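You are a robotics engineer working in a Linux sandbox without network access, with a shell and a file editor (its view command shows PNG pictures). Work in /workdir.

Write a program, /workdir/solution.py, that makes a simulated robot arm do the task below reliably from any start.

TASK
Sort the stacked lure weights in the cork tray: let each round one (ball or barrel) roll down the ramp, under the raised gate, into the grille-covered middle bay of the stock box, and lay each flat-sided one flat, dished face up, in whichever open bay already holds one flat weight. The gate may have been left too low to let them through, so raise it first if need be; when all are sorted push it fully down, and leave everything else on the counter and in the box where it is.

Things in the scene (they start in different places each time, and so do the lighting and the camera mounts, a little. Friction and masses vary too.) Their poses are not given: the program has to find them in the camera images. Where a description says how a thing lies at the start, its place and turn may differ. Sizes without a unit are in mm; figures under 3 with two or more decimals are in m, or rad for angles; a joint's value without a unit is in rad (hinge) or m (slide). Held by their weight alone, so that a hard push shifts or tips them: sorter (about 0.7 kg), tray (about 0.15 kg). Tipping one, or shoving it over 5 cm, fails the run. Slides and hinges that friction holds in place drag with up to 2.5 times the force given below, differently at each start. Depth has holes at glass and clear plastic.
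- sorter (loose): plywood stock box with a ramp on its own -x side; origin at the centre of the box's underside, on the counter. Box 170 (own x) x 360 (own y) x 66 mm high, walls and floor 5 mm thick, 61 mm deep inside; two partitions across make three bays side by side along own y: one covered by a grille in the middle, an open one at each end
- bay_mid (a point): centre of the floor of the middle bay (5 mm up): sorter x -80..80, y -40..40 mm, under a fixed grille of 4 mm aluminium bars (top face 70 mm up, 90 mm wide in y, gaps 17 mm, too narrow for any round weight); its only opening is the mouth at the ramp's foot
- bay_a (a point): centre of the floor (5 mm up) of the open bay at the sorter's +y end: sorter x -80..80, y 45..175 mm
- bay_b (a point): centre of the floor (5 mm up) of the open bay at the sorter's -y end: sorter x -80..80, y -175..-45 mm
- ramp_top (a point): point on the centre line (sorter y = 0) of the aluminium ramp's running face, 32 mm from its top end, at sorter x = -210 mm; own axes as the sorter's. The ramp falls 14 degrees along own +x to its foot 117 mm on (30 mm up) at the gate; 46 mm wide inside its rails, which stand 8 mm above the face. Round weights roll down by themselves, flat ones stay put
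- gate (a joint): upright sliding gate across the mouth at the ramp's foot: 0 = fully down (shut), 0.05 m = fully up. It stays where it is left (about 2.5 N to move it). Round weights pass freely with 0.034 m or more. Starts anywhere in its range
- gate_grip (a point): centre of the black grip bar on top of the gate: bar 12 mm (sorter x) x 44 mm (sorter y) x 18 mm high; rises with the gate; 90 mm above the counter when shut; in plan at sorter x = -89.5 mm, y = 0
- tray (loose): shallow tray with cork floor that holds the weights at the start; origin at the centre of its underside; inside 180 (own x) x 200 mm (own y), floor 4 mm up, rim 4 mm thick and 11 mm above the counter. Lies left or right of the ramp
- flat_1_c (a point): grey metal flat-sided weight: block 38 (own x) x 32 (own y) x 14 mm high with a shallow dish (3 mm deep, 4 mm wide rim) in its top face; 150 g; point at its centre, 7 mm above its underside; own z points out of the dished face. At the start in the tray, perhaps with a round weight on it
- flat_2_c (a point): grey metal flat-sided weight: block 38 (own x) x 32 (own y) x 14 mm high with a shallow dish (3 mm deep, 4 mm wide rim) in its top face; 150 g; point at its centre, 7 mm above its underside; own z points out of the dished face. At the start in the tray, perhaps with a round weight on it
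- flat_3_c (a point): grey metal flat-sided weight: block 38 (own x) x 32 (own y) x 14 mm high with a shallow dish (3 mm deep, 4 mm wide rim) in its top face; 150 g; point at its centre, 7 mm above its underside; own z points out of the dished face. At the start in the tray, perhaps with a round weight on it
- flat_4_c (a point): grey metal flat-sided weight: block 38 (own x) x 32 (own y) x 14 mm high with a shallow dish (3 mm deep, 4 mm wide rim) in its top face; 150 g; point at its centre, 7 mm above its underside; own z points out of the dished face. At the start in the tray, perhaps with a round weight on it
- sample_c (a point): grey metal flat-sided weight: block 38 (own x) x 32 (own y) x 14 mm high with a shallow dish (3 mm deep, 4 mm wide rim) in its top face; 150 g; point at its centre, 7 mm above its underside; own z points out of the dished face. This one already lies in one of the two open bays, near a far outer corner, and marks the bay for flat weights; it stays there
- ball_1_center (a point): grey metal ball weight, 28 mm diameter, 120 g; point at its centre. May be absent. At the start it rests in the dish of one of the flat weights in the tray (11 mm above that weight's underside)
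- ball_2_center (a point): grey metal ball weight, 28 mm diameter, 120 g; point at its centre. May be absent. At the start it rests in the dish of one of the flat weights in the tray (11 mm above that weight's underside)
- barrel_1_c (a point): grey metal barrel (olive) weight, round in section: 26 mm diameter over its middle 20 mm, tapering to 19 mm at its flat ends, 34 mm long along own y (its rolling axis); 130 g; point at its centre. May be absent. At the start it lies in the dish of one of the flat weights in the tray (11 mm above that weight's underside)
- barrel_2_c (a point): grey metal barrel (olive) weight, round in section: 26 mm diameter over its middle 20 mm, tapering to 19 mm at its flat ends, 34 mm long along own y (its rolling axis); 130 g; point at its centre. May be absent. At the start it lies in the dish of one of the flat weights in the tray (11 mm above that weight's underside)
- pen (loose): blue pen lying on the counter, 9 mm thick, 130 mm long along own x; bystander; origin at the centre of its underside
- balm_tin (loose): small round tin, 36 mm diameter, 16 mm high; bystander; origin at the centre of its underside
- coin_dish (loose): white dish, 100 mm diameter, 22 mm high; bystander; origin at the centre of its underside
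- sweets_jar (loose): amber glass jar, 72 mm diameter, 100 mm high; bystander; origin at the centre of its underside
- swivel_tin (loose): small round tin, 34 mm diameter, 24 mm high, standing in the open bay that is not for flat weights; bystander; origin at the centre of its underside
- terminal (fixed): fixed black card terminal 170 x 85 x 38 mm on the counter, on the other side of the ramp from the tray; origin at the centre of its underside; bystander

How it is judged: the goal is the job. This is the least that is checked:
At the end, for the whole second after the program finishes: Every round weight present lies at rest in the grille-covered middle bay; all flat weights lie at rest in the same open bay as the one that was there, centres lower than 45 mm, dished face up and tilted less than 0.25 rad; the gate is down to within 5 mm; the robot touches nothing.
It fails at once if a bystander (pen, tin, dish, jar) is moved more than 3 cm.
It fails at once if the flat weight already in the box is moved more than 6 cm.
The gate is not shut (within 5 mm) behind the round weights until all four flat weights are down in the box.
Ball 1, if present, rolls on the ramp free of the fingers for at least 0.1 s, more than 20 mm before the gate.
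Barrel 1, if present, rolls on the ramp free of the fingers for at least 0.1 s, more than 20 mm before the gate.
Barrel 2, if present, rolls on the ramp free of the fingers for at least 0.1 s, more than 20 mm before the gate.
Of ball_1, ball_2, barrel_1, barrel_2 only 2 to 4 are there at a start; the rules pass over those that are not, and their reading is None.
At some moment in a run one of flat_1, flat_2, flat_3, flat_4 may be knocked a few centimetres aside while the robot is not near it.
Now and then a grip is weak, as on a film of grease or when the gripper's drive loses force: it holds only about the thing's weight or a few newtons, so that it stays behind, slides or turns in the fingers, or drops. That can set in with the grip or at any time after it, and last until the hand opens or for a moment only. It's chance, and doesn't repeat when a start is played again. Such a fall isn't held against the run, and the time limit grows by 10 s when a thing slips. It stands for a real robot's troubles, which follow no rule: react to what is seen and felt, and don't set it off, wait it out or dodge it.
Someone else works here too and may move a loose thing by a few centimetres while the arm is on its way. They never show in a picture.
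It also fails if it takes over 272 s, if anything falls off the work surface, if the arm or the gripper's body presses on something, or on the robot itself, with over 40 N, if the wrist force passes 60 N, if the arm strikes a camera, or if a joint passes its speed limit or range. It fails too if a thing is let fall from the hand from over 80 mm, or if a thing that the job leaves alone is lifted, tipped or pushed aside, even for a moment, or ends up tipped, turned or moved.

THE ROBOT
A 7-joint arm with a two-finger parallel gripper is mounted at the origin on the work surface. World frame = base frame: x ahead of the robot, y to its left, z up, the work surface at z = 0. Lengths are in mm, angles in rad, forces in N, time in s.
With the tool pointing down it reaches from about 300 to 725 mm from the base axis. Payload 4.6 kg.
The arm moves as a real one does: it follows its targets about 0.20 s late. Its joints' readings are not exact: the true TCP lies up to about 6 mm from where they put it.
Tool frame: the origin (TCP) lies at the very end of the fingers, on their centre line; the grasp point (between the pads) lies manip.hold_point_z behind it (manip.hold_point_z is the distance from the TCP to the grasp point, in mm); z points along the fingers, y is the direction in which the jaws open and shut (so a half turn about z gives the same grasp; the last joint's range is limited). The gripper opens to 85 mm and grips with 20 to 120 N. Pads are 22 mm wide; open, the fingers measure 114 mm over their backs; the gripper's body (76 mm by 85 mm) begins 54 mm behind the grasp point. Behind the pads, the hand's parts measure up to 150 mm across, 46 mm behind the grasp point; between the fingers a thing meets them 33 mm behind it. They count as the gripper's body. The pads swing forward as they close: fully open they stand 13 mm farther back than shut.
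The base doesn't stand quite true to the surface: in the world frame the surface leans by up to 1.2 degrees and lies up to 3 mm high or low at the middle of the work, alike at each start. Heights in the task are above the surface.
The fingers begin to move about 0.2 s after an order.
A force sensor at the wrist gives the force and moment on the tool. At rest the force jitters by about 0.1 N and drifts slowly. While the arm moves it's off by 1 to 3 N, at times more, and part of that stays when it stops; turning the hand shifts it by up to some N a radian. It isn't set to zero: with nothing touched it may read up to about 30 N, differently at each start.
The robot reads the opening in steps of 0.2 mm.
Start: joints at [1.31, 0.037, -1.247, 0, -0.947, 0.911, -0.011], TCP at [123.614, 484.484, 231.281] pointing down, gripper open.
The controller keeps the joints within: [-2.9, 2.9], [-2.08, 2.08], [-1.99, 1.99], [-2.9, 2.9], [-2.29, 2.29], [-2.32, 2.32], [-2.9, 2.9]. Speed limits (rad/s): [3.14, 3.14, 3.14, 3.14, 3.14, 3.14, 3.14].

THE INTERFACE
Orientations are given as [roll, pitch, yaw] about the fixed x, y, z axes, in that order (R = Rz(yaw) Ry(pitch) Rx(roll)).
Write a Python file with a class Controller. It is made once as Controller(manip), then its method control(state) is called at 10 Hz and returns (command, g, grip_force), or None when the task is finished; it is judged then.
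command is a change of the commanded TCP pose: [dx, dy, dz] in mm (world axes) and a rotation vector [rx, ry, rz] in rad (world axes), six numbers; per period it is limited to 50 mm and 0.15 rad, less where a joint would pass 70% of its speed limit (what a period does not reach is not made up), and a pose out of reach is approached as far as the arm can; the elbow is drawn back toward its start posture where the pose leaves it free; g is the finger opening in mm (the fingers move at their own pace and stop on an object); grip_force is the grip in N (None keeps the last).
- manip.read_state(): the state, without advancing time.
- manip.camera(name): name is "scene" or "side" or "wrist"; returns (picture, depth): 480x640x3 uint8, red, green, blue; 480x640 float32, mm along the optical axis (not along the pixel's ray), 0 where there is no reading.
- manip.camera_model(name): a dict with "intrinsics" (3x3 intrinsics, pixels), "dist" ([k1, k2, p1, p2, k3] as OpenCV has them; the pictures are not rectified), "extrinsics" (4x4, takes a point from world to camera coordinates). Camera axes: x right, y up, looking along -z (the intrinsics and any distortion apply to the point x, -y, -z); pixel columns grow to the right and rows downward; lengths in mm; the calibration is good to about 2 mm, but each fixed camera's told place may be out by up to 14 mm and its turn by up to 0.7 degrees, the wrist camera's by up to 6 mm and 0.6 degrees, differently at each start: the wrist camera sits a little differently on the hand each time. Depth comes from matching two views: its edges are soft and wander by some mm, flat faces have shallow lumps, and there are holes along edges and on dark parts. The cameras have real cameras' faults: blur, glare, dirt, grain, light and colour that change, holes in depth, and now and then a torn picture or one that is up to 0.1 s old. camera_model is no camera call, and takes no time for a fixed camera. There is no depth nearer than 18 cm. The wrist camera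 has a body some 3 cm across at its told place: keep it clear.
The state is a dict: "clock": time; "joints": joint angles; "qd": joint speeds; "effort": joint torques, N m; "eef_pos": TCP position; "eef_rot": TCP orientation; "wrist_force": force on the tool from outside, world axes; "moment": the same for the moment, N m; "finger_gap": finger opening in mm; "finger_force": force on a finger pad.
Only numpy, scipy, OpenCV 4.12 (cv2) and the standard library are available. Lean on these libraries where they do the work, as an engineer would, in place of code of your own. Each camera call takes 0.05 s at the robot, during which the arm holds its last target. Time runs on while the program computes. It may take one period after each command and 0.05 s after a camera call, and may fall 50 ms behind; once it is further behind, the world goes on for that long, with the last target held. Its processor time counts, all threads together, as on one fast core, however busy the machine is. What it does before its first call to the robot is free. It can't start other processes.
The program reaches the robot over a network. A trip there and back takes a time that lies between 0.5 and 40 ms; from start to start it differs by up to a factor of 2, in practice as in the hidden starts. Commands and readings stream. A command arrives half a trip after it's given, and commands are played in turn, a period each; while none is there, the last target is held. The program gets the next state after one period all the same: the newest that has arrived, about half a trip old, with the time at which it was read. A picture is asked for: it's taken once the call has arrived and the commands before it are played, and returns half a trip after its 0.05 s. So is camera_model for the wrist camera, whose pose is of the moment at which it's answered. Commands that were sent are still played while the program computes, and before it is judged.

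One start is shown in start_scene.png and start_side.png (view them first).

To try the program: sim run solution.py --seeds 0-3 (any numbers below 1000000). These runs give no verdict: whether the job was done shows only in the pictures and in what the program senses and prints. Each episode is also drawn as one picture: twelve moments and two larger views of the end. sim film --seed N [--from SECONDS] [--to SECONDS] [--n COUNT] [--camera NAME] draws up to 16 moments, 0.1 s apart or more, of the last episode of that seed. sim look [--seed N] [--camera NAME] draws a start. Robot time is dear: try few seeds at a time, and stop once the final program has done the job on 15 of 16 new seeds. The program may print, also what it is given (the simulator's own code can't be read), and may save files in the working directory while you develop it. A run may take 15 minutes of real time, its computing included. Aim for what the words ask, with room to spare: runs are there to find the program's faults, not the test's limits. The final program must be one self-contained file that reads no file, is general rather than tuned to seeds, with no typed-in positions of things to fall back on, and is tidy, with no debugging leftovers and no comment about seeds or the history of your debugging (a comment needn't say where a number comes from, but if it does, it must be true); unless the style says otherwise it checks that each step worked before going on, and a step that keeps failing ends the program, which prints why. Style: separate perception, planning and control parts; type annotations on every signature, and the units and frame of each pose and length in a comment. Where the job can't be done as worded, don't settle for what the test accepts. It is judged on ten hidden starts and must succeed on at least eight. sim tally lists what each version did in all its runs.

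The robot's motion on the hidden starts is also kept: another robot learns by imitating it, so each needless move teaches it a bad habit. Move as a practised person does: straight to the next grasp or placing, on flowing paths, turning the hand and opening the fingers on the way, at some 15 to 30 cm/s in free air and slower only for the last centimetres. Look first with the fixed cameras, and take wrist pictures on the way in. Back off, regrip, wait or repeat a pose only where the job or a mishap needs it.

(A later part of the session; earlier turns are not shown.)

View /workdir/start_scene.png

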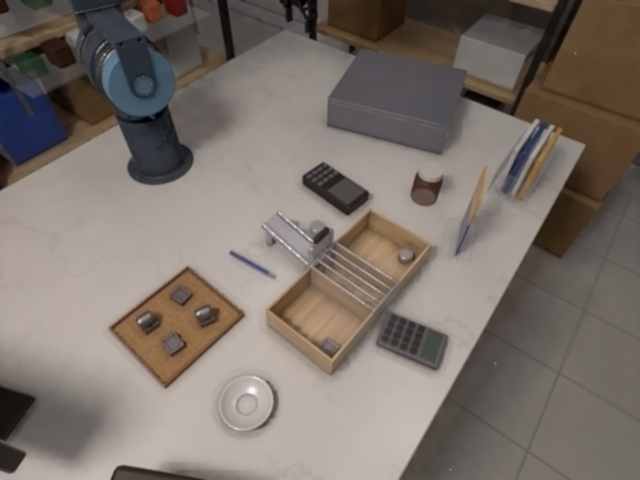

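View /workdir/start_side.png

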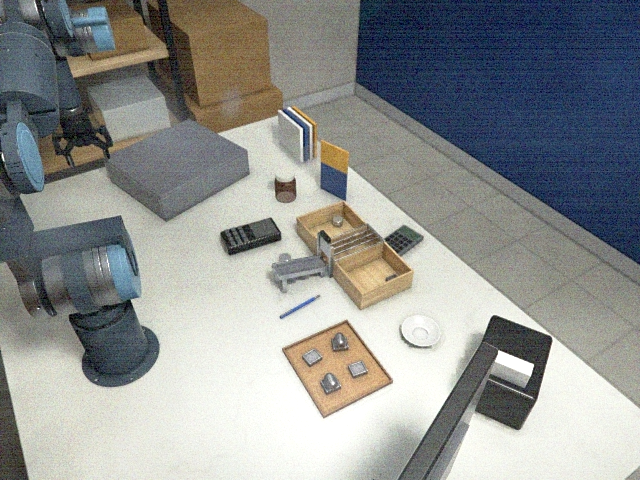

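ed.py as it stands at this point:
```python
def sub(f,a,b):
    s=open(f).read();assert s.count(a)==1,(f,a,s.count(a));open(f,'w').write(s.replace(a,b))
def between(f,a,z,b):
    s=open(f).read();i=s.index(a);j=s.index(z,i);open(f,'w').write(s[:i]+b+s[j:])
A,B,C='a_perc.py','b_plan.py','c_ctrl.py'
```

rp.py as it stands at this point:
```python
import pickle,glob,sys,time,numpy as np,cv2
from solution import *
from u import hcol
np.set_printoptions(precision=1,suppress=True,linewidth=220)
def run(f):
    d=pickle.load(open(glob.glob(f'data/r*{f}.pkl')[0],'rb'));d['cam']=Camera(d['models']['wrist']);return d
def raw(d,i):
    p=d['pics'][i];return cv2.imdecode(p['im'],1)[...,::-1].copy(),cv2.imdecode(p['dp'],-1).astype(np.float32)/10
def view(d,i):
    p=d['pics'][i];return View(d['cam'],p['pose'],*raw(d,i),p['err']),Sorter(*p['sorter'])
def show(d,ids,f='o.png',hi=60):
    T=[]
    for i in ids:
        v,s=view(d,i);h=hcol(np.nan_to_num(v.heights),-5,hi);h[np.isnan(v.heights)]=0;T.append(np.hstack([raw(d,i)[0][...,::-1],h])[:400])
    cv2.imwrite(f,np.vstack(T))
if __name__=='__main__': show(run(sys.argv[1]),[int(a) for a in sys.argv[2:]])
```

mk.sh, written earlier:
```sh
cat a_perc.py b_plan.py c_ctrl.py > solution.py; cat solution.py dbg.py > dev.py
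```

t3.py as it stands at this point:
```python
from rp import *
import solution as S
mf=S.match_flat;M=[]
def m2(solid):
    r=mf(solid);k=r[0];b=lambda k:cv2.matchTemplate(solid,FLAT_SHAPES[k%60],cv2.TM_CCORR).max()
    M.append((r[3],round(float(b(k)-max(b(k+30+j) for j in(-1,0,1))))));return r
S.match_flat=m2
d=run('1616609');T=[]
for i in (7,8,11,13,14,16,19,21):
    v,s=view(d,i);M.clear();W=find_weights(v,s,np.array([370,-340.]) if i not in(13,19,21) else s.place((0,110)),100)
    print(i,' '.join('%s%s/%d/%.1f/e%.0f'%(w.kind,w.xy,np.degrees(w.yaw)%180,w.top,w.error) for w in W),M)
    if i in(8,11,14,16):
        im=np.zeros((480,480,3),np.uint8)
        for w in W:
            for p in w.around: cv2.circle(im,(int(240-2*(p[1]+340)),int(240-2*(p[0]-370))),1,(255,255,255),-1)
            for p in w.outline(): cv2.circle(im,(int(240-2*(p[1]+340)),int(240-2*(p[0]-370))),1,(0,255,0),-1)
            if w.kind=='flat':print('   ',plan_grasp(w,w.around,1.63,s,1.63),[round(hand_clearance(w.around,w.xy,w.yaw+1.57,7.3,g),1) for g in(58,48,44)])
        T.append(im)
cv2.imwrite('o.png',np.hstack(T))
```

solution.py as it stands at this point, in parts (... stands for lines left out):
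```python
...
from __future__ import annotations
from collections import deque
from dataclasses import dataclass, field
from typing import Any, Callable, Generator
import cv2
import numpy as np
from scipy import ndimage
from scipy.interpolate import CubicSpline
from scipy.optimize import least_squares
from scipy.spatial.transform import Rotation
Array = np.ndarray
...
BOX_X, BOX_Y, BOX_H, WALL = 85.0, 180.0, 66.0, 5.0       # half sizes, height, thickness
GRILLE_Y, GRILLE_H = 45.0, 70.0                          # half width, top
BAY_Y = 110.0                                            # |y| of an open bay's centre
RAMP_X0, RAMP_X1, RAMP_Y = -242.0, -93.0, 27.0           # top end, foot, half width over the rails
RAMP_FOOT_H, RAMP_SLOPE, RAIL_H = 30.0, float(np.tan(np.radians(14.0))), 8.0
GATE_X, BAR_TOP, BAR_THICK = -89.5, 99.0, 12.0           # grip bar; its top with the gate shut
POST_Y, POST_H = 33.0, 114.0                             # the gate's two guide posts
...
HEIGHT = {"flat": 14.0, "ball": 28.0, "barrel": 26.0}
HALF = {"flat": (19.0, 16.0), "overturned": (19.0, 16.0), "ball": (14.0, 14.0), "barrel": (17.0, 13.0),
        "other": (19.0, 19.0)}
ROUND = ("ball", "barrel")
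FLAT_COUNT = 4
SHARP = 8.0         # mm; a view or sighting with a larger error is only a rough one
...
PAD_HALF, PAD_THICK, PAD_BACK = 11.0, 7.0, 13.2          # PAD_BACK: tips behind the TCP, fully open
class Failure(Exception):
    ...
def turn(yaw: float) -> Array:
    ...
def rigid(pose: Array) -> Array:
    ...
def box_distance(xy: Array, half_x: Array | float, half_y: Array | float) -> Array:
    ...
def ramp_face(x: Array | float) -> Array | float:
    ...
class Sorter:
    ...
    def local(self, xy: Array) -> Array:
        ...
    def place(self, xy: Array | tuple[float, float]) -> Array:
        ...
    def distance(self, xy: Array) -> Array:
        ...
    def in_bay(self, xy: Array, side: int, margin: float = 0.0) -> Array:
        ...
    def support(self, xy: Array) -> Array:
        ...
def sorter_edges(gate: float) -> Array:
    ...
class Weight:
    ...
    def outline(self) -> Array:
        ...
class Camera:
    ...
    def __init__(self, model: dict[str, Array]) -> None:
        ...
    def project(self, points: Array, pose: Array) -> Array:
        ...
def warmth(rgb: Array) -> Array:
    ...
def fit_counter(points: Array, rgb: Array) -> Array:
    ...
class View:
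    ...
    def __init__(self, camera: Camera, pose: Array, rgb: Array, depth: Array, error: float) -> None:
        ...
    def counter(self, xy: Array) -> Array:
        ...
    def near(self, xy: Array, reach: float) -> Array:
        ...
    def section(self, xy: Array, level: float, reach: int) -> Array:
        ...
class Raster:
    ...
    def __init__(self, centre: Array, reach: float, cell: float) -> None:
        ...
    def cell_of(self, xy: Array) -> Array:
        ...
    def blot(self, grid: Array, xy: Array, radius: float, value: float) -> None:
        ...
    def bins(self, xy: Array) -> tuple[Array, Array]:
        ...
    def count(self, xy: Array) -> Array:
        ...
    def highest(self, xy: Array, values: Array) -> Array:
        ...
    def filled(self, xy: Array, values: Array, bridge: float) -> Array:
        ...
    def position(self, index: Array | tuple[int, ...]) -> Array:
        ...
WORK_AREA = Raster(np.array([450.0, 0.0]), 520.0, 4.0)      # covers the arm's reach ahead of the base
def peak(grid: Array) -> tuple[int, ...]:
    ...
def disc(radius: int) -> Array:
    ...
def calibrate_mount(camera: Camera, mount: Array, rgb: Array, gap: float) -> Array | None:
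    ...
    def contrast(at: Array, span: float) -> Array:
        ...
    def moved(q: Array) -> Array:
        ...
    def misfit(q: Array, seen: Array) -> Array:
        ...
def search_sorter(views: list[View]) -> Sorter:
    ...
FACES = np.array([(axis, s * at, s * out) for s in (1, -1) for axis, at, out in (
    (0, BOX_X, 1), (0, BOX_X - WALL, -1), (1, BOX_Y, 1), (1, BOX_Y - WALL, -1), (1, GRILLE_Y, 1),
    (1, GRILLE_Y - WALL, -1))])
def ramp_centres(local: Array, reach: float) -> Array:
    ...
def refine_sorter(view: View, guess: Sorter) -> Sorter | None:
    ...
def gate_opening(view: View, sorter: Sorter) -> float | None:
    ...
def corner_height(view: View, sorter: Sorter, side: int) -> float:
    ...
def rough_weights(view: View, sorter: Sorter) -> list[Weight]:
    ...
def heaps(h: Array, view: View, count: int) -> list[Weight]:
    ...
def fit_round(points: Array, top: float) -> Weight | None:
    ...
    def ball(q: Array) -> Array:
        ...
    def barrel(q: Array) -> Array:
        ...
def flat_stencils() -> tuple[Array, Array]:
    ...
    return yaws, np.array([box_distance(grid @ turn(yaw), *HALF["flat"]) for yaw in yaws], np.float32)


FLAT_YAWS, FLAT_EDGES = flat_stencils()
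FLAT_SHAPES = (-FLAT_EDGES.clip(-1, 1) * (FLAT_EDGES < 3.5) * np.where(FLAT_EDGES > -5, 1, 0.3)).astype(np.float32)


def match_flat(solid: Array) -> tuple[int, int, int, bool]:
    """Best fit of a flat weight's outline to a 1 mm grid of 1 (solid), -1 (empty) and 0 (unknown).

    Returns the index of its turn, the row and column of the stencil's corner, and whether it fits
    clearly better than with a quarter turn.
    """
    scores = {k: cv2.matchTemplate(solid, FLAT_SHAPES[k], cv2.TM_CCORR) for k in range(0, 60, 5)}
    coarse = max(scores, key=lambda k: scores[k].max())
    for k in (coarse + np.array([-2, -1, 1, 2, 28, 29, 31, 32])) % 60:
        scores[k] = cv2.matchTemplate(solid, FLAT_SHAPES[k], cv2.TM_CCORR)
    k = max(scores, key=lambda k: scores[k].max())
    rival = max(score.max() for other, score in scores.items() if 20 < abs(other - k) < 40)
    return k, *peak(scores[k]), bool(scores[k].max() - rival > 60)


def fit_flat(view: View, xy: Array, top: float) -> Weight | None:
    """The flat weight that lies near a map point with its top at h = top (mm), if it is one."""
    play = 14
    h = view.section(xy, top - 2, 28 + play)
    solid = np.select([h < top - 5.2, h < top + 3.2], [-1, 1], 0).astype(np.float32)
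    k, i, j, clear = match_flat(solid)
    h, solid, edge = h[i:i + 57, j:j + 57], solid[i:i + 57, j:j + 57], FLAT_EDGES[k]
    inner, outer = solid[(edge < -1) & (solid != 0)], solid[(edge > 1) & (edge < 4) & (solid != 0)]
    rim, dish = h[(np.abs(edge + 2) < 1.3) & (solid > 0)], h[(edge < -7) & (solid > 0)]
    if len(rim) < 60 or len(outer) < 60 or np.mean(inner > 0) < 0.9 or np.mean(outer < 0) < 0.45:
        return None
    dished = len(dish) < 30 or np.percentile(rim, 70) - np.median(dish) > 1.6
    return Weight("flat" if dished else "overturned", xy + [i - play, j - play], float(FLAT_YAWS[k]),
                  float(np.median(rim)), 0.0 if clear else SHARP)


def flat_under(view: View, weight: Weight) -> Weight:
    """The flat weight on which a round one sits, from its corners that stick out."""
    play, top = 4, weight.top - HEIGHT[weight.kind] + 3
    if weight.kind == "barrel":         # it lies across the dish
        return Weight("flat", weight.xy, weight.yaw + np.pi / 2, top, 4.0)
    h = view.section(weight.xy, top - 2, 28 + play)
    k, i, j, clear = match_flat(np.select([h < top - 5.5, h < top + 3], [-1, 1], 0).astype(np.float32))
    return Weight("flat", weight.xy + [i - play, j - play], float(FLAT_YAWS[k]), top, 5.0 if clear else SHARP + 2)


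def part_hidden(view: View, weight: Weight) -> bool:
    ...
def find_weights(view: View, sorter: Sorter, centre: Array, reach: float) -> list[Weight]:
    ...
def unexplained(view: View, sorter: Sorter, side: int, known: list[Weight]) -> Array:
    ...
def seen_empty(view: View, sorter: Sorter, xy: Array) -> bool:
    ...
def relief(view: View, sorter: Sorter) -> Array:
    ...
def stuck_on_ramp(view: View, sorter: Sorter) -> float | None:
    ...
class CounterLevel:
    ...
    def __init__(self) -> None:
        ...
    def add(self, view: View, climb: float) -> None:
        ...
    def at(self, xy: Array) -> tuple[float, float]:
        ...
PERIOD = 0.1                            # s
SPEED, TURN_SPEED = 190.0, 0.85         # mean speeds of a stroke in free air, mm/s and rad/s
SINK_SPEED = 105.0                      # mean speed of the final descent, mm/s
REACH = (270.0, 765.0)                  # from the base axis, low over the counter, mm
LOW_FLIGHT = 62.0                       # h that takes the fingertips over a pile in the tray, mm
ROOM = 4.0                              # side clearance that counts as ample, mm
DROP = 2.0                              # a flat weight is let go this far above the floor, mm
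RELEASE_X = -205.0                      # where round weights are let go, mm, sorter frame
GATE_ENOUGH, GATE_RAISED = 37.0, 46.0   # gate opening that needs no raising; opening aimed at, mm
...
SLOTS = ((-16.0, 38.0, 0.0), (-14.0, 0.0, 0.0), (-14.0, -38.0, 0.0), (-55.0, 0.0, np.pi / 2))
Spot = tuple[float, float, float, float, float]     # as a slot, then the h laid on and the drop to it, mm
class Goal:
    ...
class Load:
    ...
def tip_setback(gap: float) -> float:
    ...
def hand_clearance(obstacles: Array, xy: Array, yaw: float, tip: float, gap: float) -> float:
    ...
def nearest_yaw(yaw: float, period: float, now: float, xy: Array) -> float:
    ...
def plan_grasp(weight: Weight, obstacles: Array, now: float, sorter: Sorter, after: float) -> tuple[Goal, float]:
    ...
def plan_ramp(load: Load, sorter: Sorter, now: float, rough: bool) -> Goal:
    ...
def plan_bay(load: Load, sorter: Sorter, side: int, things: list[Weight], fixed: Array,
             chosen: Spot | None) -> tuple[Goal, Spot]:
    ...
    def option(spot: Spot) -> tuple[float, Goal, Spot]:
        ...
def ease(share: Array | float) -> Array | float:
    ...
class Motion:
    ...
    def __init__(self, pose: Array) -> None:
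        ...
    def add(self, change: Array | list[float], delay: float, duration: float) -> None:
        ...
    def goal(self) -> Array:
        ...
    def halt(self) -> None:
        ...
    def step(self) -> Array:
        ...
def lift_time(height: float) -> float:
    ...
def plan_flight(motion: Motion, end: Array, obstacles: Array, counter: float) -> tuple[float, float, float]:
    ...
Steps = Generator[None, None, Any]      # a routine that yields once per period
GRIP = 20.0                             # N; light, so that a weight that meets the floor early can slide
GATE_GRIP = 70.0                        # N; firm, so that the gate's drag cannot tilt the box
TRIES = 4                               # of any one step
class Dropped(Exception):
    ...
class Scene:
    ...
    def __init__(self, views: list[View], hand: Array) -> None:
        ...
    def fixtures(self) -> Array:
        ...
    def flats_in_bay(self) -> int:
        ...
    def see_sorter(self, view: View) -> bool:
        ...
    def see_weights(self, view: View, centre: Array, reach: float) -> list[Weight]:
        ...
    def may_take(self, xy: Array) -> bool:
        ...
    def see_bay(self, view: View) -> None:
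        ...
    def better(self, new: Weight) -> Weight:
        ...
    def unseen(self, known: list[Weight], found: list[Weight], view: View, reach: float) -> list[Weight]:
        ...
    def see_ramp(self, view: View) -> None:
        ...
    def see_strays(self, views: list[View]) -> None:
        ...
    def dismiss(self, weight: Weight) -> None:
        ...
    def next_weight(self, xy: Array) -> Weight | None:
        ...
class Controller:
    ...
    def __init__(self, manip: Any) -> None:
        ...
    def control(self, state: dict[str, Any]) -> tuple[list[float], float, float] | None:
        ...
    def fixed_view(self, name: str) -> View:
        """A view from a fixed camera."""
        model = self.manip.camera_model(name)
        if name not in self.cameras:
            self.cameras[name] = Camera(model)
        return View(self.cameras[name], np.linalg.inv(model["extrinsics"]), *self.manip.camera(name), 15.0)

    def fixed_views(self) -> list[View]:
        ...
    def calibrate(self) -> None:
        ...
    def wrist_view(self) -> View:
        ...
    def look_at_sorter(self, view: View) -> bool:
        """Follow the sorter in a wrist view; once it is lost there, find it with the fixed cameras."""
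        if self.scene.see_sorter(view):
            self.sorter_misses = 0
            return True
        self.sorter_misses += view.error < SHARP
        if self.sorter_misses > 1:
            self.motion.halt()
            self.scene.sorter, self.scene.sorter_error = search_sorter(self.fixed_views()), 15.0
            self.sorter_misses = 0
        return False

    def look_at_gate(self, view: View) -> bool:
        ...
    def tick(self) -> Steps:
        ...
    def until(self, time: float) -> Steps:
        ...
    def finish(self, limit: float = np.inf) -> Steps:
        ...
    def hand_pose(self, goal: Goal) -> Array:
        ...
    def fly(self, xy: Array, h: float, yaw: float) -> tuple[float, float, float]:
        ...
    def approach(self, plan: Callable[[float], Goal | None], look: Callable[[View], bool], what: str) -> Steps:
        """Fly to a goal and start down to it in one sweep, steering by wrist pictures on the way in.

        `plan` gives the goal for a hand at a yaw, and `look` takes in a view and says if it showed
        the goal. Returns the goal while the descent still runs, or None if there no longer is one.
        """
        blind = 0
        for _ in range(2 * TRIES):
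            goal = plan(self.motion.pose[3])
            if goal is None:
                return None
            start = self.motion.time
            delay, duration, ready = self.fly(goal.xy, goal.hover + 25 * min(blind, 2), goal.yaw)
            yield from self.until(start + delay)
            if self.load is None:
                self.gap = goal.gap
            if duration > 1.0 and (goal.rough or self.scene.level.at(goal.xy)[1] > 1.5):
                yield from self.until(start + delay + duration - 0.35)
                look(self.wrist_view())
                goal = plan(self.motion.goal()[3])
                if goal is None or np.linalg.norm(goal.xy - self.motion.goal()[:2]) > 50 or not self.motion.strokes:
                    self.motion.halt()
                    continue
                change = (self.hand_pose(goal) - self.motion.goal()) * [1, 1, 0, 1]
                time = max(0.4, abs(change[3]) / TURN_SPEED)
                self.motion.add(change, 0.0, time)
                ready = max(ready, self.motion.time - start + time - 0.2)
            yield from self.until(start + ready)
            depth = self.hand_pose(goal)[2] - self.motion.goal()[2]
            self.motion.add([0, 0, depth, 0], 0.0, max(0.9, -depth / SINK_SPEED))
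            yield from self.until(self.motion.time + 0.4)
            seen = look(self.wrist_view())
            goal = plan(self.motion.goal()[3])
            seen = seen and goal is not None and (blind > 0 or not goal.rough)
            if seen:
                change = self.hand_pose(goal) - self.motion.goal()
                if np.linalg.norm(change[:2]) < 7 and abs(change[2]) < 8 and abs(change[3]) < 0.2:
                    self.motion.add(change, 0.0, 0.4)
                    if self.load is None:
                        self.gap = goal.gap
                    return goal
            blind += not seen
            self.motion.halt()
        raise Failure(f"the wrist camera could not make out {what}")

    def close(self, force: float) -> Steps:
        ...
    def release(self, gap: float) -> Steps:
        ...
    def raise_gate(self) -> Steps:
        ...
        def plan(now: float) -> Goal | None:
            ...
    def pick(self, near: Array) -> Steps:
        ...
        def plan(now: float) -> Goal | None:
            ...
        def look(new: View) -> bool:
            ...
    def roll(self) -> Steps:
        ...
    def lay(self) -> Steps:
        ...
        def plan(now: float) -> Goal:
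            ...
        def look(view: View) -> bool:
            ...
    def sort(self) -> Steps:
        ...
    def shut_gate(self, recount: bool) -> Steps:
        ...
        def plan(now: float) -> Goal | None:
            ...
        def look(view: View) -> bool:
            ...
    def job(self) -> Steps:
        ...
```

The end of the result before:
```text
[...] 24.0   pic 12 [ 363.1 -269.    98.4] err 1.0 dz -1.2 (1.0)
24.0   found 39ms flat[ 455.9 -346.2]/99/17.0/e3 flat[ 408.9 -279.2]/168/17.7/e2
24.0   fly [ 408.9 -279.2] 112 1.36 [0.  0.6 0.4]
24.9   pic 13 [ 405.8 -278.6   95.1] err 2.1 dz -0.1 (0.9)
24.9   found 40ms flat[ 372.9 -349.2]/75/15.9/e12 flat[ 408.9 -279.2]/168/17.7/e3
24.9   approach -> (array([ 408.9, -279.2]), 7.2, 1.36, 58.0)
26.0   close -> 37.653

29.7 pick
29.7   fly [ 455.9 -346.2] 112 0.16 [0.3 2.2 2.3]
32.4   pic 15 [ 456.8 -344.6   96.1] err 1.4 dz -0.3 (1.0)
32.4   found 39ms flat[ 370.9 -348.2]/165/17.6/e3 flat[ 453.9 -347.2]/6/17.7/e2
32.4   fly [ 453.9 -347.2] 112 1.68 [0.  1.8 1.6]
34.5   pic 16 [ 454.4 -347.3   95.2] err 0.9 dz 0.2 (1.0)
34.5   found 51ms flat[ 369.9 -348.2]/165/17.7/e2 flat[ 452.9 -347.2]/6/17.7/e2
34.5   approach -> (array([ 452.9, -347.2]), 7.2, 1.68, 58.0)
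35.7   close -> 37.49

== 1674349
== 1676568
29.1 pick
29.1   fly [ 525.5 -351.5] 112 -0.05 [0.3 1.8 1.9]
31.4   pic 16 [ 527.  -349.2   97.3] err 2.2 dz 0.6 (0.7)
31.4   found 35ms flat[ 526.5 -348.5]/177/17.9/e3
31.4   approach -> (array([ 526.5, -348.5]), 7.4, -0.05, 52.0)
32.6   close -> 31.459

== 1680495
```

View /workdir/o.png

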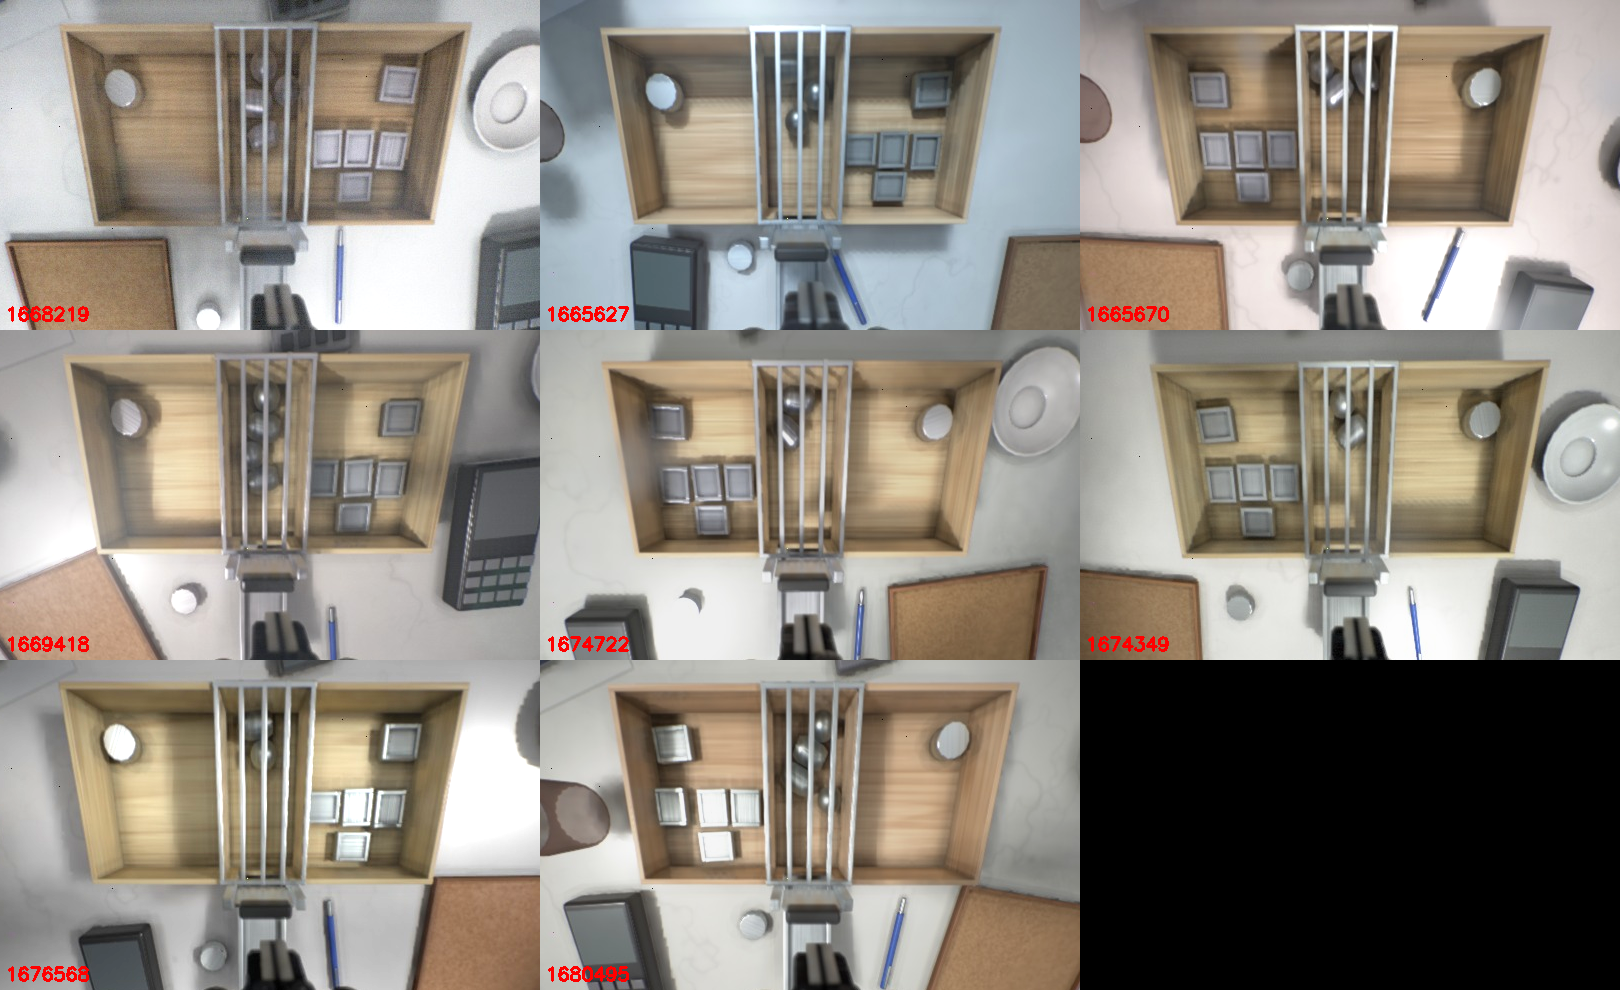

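```bash
cd /workdir; python3 - <<'E'
from ed import *
sub(A,'''    h = view.section(xy, top - 2, 28 + play)
    solid = np.select([h < top - 5.2, h < top + 3.2], [-1, 1], 0).astype(np.float32)
''','''    h, solid = flat_silhouette(view, xy, top, 28 + play)
''')
sub(A,'''    h = view.section(weight.xy, top - 2, 28 + play)
    k, i, j, clear = match_flat(np.select([h < top - 5.5, h < top + 3], [-1, 1], 0).astype(np.float32))
''','''    k, i, j, clear = match_flat(flat_silhouette(view, weight.xy, top, 28 + play)[1])
''')
sub(A,'''def match_flat(''','''def flat_silhouette(view: View, xy: Array, top: float, reach: int) -> tuple[Array, Array]:
    """h (mm) on a 1 mm grid round a map point, and where a thing stands there with its top at h = top.

    The second grid holds 1 (solid), -1 (empty) or 0 (unknown). Seen aslant, a block's far edge is
    true in a section at its top, and its near edge in one lower down.
    """
    low = top - 5.2
    upper, lower = view.section(xy, top, reach), view.section(xy, low, reach)
    return upper, np.select([(upper < low) | (lower < low), upper < top + 3.2], [-1, 1], 0).astype(np.float32)


def match_flat(''')
sub(C,"*self.manip.camera(name), 15.0)","*self.manip.camera(name), FIXED_ERROR)")
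sub(C,"search_sorter(self.fixed_views()), 15.0","search_sorter(self.fixed_views()), FIXED_ERROR")
sub(C,"TRIES = 4  ","FIXED_ERROR = 25.0                      # mm; how far out the fixed cameras may place a thing\nTRIES = 4  ")
sub(C,"np.linalg.norm(change[:2]) < 7","np.linalg.norm(change[:2]) < 8")
E
sh mk.sh; cat > t4.py <<'E'
from rp import *
import re
bad=tot=0
for f in('1674722','1665670','1676568','1644273','1680495'):
    d=run(f);rows=[]
    c=np.mean([s['eef_pos'][:2] for s,_,_ in d['log'] if s['eef_pos'][2]<30 and s['eef_pos'][0]<570],0)
    for i,p in enumerate(d['pics']):
        if 'pose' in p and np.linalg.norm(p['pose'][:2,3]-c)<220:
            v,s=view(d,i);W=[w for w in find_weights(v,s,c,110) if w.kind not in ROUND]
            print(f,i,' '.join('%s%s/%d/%.1f/e%.0f'%(w.kind[:2],w.xy.round(),np.degrees(w.yaw)%180,w.top,w.error-v.error) for w in sorted(W,key=lambda w:w.xy@[3,1])))
E
python3 t4.py
cat > drop.py <<'E'

_D=Controller
class Controller(_D):
    PLAN=__PLAN__
    def control(s,st):
        r=super().control(st)
        if r is None: return r
        if not hasattr(s,'n'): s.n=0;s.last=None;s.hold=0
        if s.load is not None and s.load is not s.last: s.last=s.load;s.n+=1;s.t0=st['clock'];s.done=False
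        if s.load is not None and s.n in s.PLAN and not s.done and st['clock']-s.t0>s.PLAN[s.n]:
            s.done=True;s.hold=2;s.w=s.load.width;print('forced drop',s.load.kind,st['clock'],st['eef_pos'])
        if s.hold: s.hold-=1;return r[0],s.w+3,r[2]
        return r
E
(cat dev.py; sed 's/__PLAN__/{1:0.35,4:0.4,6:0.9}/' drop.py) > devd.py; sim run devd.py --seeds 4-5
```

```text
1674722 3 fl[ 371. -349.]/165/17.8/e2 fl[ 363. -272.]/171/17.7/e10
1674722 4 fl[ 371. -350.]/165/17.7/e10
1674722 6 fl[ 370. -348.]/162/17.8/e10 fl[ 440. -262.]/174/17.7/e1
1674722 9 fl[ 362. -271.]/168/17.7/e1 fl[ 440. -262.]/177/17.7/e1
1674722 12 fl[ 409. -279.]/168/17.7/e1 fl[ 454. -347.]/6/17.8/e10
1674722 13 fl[ 370. -348.]/165/17.8/e2 fl[ 409. -279.]/168/17.8/e1
1674722 15 fl[ 371. -349.]/165/17.8/e2 fl[ 454. -347.]/6/17.8/e1
1674722 16 fl[ 370. -348.]/165/17.8/e1 fl[ 453. -347.]/6/17.8/e1
1674722 18 fl[ 370. -348.]/165/17.8/e1
1665670 3 
1665670 4 
1665670 5 
1665670 6 fl[372. 347.]/165/17.8/e2
1665670 7 
1665670 9 fl[373. 347.]/165/18.0/e2 fl[450. 258.]/153/18.0/e1
1665670 10 fl[373. 347.]/165/17.9/e1 fl[450. 257.]/153/18.0/e0
1665670 11 fl[373. 347.]/165/17.9/e1 fl[450. 257.]/153/17.9/e0
1665670 14 fl[372. 347.]/165/17.8/e2 fl[450. 257.]/153/18.0/e1
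1665670 15 fl[373. 347.]/168/17.6/e10 fl[449. 257.]/153/17.8/e1
1665670 18 fl[368. 264.]/24/17.9/e9 fl[372. 348.]/165/17.9/e1 fl[450. 258.]/153/18.0/e1 fl[451. 355.]/6/18.0/e0
1665670 20 fl[366. 265.]/24/17.9/e2 fl[372. 348.]/168/17.8/e10 fl[450. 356.]/6/17.9/e10
1665670 21 fl[367. 264.]/24/17.9/e1 fl[372. 348.]/165/18.0/e0 fl[452. 356.]/6/17.7/e1
1665670 22 fl[368. 264.]/24/17.9/e1 fl[373. 347.]/165/18.0/e1 fl[452. 355.]/6/17.9/e1
1665670 23 
1665670 24 fl[373. 347.]/165/17.9/e1 fl[452. 354.]/6/17.8/e1
1665670 25 
1665670 26 fl[451. 355.]/6/17.8/e1
1676568 4 fl[ 496. -358.]/6/17.8/e2
1676568 5 fl[ 497. -358.]/6/17.8/e1
1676568 7 fl[ 419. -274.]/153/17.9/e1 fl[ 497. -357.]/6/17.8/e1 fl[ 502. -274.]/171/17.9/e0
1676568 8 fl[ 419. -274.]/153/18.0/e1 fl[ 497. -357.]/6/17.8/e0 fl[ 502. -273.]/171/17.9/e1
1676568 11 fl[ 408. -362.]/177/17.9/e0 fl[ 419. -277.]/153/17.9/e1 fl[ 525. -352.]/177/17.8/e1 fl[ 501. -277.]/174/17.9/e9
1676568 13 fl[ 501. -277.]/171/17.8/e1
1676568 14 fl[ 408. -361.]/174/17.9/e1 fl[ 525. -352.]/177/17.9/e0 fl[ 502. -276.]/171/17.9/e1
1676568 15 
1676568 16 fl[ 526. -349.]/177/17.8/e1
1676568 18 fl[ 409. -360.]/177/17.9/e1
1644273 3 fl[410. 138.]/21/18.0/e2
1644273 4 
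1644273 5 
1644273 6 fl[488. 219.]/3/17.8/e1
1644273 7 fl[406. 142.]/18/17.8/e10 fl[488. 219.]/3/17.8/e1
1644273 9 fl[406. 141.]/21/17.9/e1 fl[482. 140.]/9/17.9/e0 fl[489. 218.]/3/17.9/e1
1644273 10 fl[407. 141.]/21/17.9/e1 fl[482. 139.]/9/17.9/e1 fl[489. 218.]/3/18.0/e0
1644273 13 fl[406. 142.]/21/17.9/e1 fl[402. 226.]/174/17.9/e1 fl[481. 141.]/9/17.9/e1 fl[488. 219.]/3/18.0/e0
1644273 15 fl[406. 144.]/21/17.8/e2 fl[403. 227.]/174/17.8/e10 fl[488. 220.]/3/17.8/e2
1644273 16 fl[405. 142.]/21/17.9/e1 fl[402. 225.]/174/17.8/e0 fl[488. 219.]/3/18.0/e1
1644273 17 fl[488. 220.]/3/18.1/e10
1644273 18 fl[402. 225.]/174/17.8/e1 fl[488. 219.]/3/17.8/e1
1644273 20 fl[402. 225.]/171/17.9/e1
1680495 6 
1680495 7 
1680495 9 
1680495 12 fl[ 403. -220.]/171/17.8/e1 fl[ 490. -247.]/14/17.8/e0
1680495 15 fl[ 389. -304.]/3/17.8/e10 fl[ 490. -247.]/14/17.8/e1
1680495 18 fl[ 387. -304.]/3/17.8/e10 fl[ 401. -219.]/171/17.8/e1 fl[ 489. -245.]/14/17.7/e1
1680495 21 fl[ 387. -304.]/3/17.9/e1 fl[ 472. -318.]/153/17.8/e10 fl[ 488. -246.]/14/17.7/e1
1680495 23 fl[ 388. -303.]/3/17.8/e1 fl[ 472. -318.]/153/17.9/e1
1680495 25 fl[ 473. -319.]/156/17.8/e1
seed 4: ran (56.78 s, 1.25 s of it while the program computed)
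  peaks (forces smoothed over 0.04 s; joint_speed as a share of its limit): {'wrist_N': 20.81, 'joint_speed': 0.48}
  printed:
    forced drop barrel 6.2833 [ 422.  -198.1   35.9]
    A barrel weight slipped from the fingers; looking for it.
    forced drop flat 21.6083 [ 423.3 -198.1   40.2]
    A flat weight slipped from the fingers; looking for it.
    A flat weight slipped from the fingers; looking for it.
    Gate shut. 2 of 2 round weights were let go on the ramp; 4 of 4 flat weights were counted in their bay.
    LOG data/r1697796.pkl
seed 5: ran (70.94 s, 1.86 s of it while the program computed)
  peaks (forces smoothed over 0.04 s; joint_speed as a share of its limit): {'wrist_N': 22.68, 'joint_speed': 0.53}; upsets: ['flat_4 knocked at 56.1 s']
  printed:
    forced drop barrel 11.225 [481.1 140.1  33.4]
    A barrel weight slipped from the fingers; looking for it.
    forced drop flat 28.6917 [480.5 142.2  19. ]
    A flat weight slipped from the fingers; looking for it.
    forced drop flat 43.15 [527.  116.4 122. ]
    A flat weight slipped from the fingers; looking for it.
    Stopped: not all weights were found lying as they should, so the gate is left open.
    LOG data/r1698291.pkl
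seed 4 drawn, picture: /workdir/pics/film_37_4.png
seed 5 drawn, picture: /workdir/pics/film_37_5.png
2 run
```

```bash
cd /workdir; awk '$1>42' data/r1698291.txt | cut -c1-250
```

View /workdir/pics/film_37_5.png

```text
42.1   close -> 31.459
42.1 lay
42.1   fly [658.9  35.4] 135 1.54 [0.3 1.7 1.8]
43.5   SLID 34.393 0.0
43.8 pick
43.8   fly [612.   64.5] 112 -0.21 [0.  1.8 1.6]
45.2   pic 22 [618.3  60.4 104.7] err 6.7 dz 0.3 (0.7)
45.2   found 47ms flat[722.   71.5]/93/18.8/e7 flat[660.   75.5]/177/18.8/e7 other[553.   69.5]/0/14.5/e16
45.2   fly [405.7 142.1] 112 1.94 [0.  2.4 2.2]
48.0   pic 23 [406.1 141.9  96.4] err 1.0 dz -0.1 (0.8)
48.0   found 39ms flat[401.7 143.1]/18/17.9/e2 flat[400.7 226.1]/171/17.9/e1
48.0   approach -> (array([401.7, 143.1]), 7.4, 1.88, 58.0)
48.7 close
49.2   close -> 37.49
49.2 lay
49.2   fly [659.   37.4] 135 1.54 [0.3 1.5 1.6]
51.2   pic 24 [656.4  38.8 116.7] err 1.7 dz 0.1 (0.7)
51.2   sorter (array([669.9, -73.1]), -0.043)
51.2   found 40ms flat[721.6  71.8]/90/18.7/e3 flat[659.6  75.8]/177/18.8/e2
51.2   approach -> (array([660.7,  37.4]), 10.5, 1.53, 43.49)
52.1 release
52.4 pick
52.4   fly [400.7 226.1] 112 1.41 [0.3 1.7 1.8]
54.6   pic 25 [402.7 224.5  96.5] err 1.5 dz 0.1 (0.9)
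54.6   found 24ms flat[400.7 226.1]/171/17.9/e2
54.6   approach -> (array([400.7, 226.1]), 7.4, 1.41, 58.0)
55.3 close
55.8   close -> 37.49
55.8 lay
55.8   fly [658.9  -2.5] 135 1.53 [0.3 1.8 1.9]
58.1   pic 26 [656.2   0.  116.7] err 1.9 dz 0.0 (0.8)
58.1   sorter (array([670. , -72.8]), -0.043)
58.1   found 59ms flat[721.7  72. ]/93/18.8/e3 flat[677.7  -1. ]/177/18.8/e3 flat[658.7  76. ]/177/19.0/e2
58.1   fly [660.8  37.7] 135 1.53 [0.  0.6 0.4]
59.1   pic 27 [660.7  36.2 116.4] err 1.1 dz 0.2 (0.7)
59.1   sorter (array([670.3, -73.1]), -0.041)
59.1   found 47ms flat[721.8  71.8]/93/18.7/e2 flat[659.8  75.8]/177/18.8/e2
59.1   approach -> (array([660.8,  37.3]), 10.5, 1.53, 43.49)
60.0 release
60.3   sorter (array([671.5, -77.5]), -0.036)
60.3   sorter (array([669.2, -69.3]), -0.034)
60.3 raise_gate
60.3   approach -> None
60.3 pick
60.3   fly [730. 128.] 112 1.53 [0.3 0.8 0.9]
61.7   pic 30 [727.8 124.6  90. ] err 1.9 dz -0.4 (0.7)
61.7   found 23ms flat[719.  72.]/93/18.8/e11
61.7   approach -> None
61.7   sorter (array([671.1, -78. ]), -0.034)
61.7   sorter (array([668.9, -68.7]), -0.037)
61.7 raise_gate
61.7   approach -> None
61.7 pick
61.7   fly [506.2 -26. ] 123 1.53 [0.1 1.4 1.3]
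63.2   pic 33 [579.3  23.1 129.8] err 13.5 dz -0.1 (0.6)
63.2   found 47ms overturned[547.  66.]/168/13.9/e14
64.0   pic 34 [507.3 -24.9 105.1] err 1.0 dz -1.1 (0.7)
64.0   found 43ms overturned[548.  67.]/165/13.9/e2
64.0   approach -> None
64.0   sorter (array([671.2, -77.3]), -0.035)
64.0   sorter (array([668.8, -68.5]), -0.031)
64.0 raise_gate
64.0   approach -> None
64.0 pick
64.0   fly [610. 124.] 122 1.53 [0.3 1.  1.1]
65.8   pic 37 [608.1 121.5 102.2] err 1.8 dz 0.2 (0.6)
65.8   found 40ms flat[721.  71.]/93/19.1/e12
65.8   fly [542.  60.] 137 0.0 [0.  1.8 1.6]
67.3   pic 38 [560.5  77.6 130.9] err 9.5 dz 0.1 (0.6)
67.3   found 67ms flat[662.  36.]/177/18.7/e10 overturned[549.  66.]/165/13.8/e10 flat[660.  75.]/177/18.8/e10
68.0   pic 39 [542.5  60.9 121.3] err 1.3 dz -0.0 (0.6)
68.0   found 67ms flat[660.  75.]/177/19.0/e2 overturned[549.  66.]/165/13.8/e2 flat[662.  36.]/177/18.9/e2
68.0   fly [542.  60.] 162 0.0 [0.  0.3 0.4]
69.0   pic 40 [542.1  60.1 146.2] err 0.7 dz 0.0 (0.6)
69.0   found 71ms flat[662.  36.]/177/18.8/e1 flat[660.  75.]/177/18.8/e1 overturned[549.  66.]/165/13.8/e1
69.0   approach -> None
69.0   sorter (array([671.2, -77.8]), -0.037)
69.0   sorter (array([669. , -69.3]), -0.032)
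```

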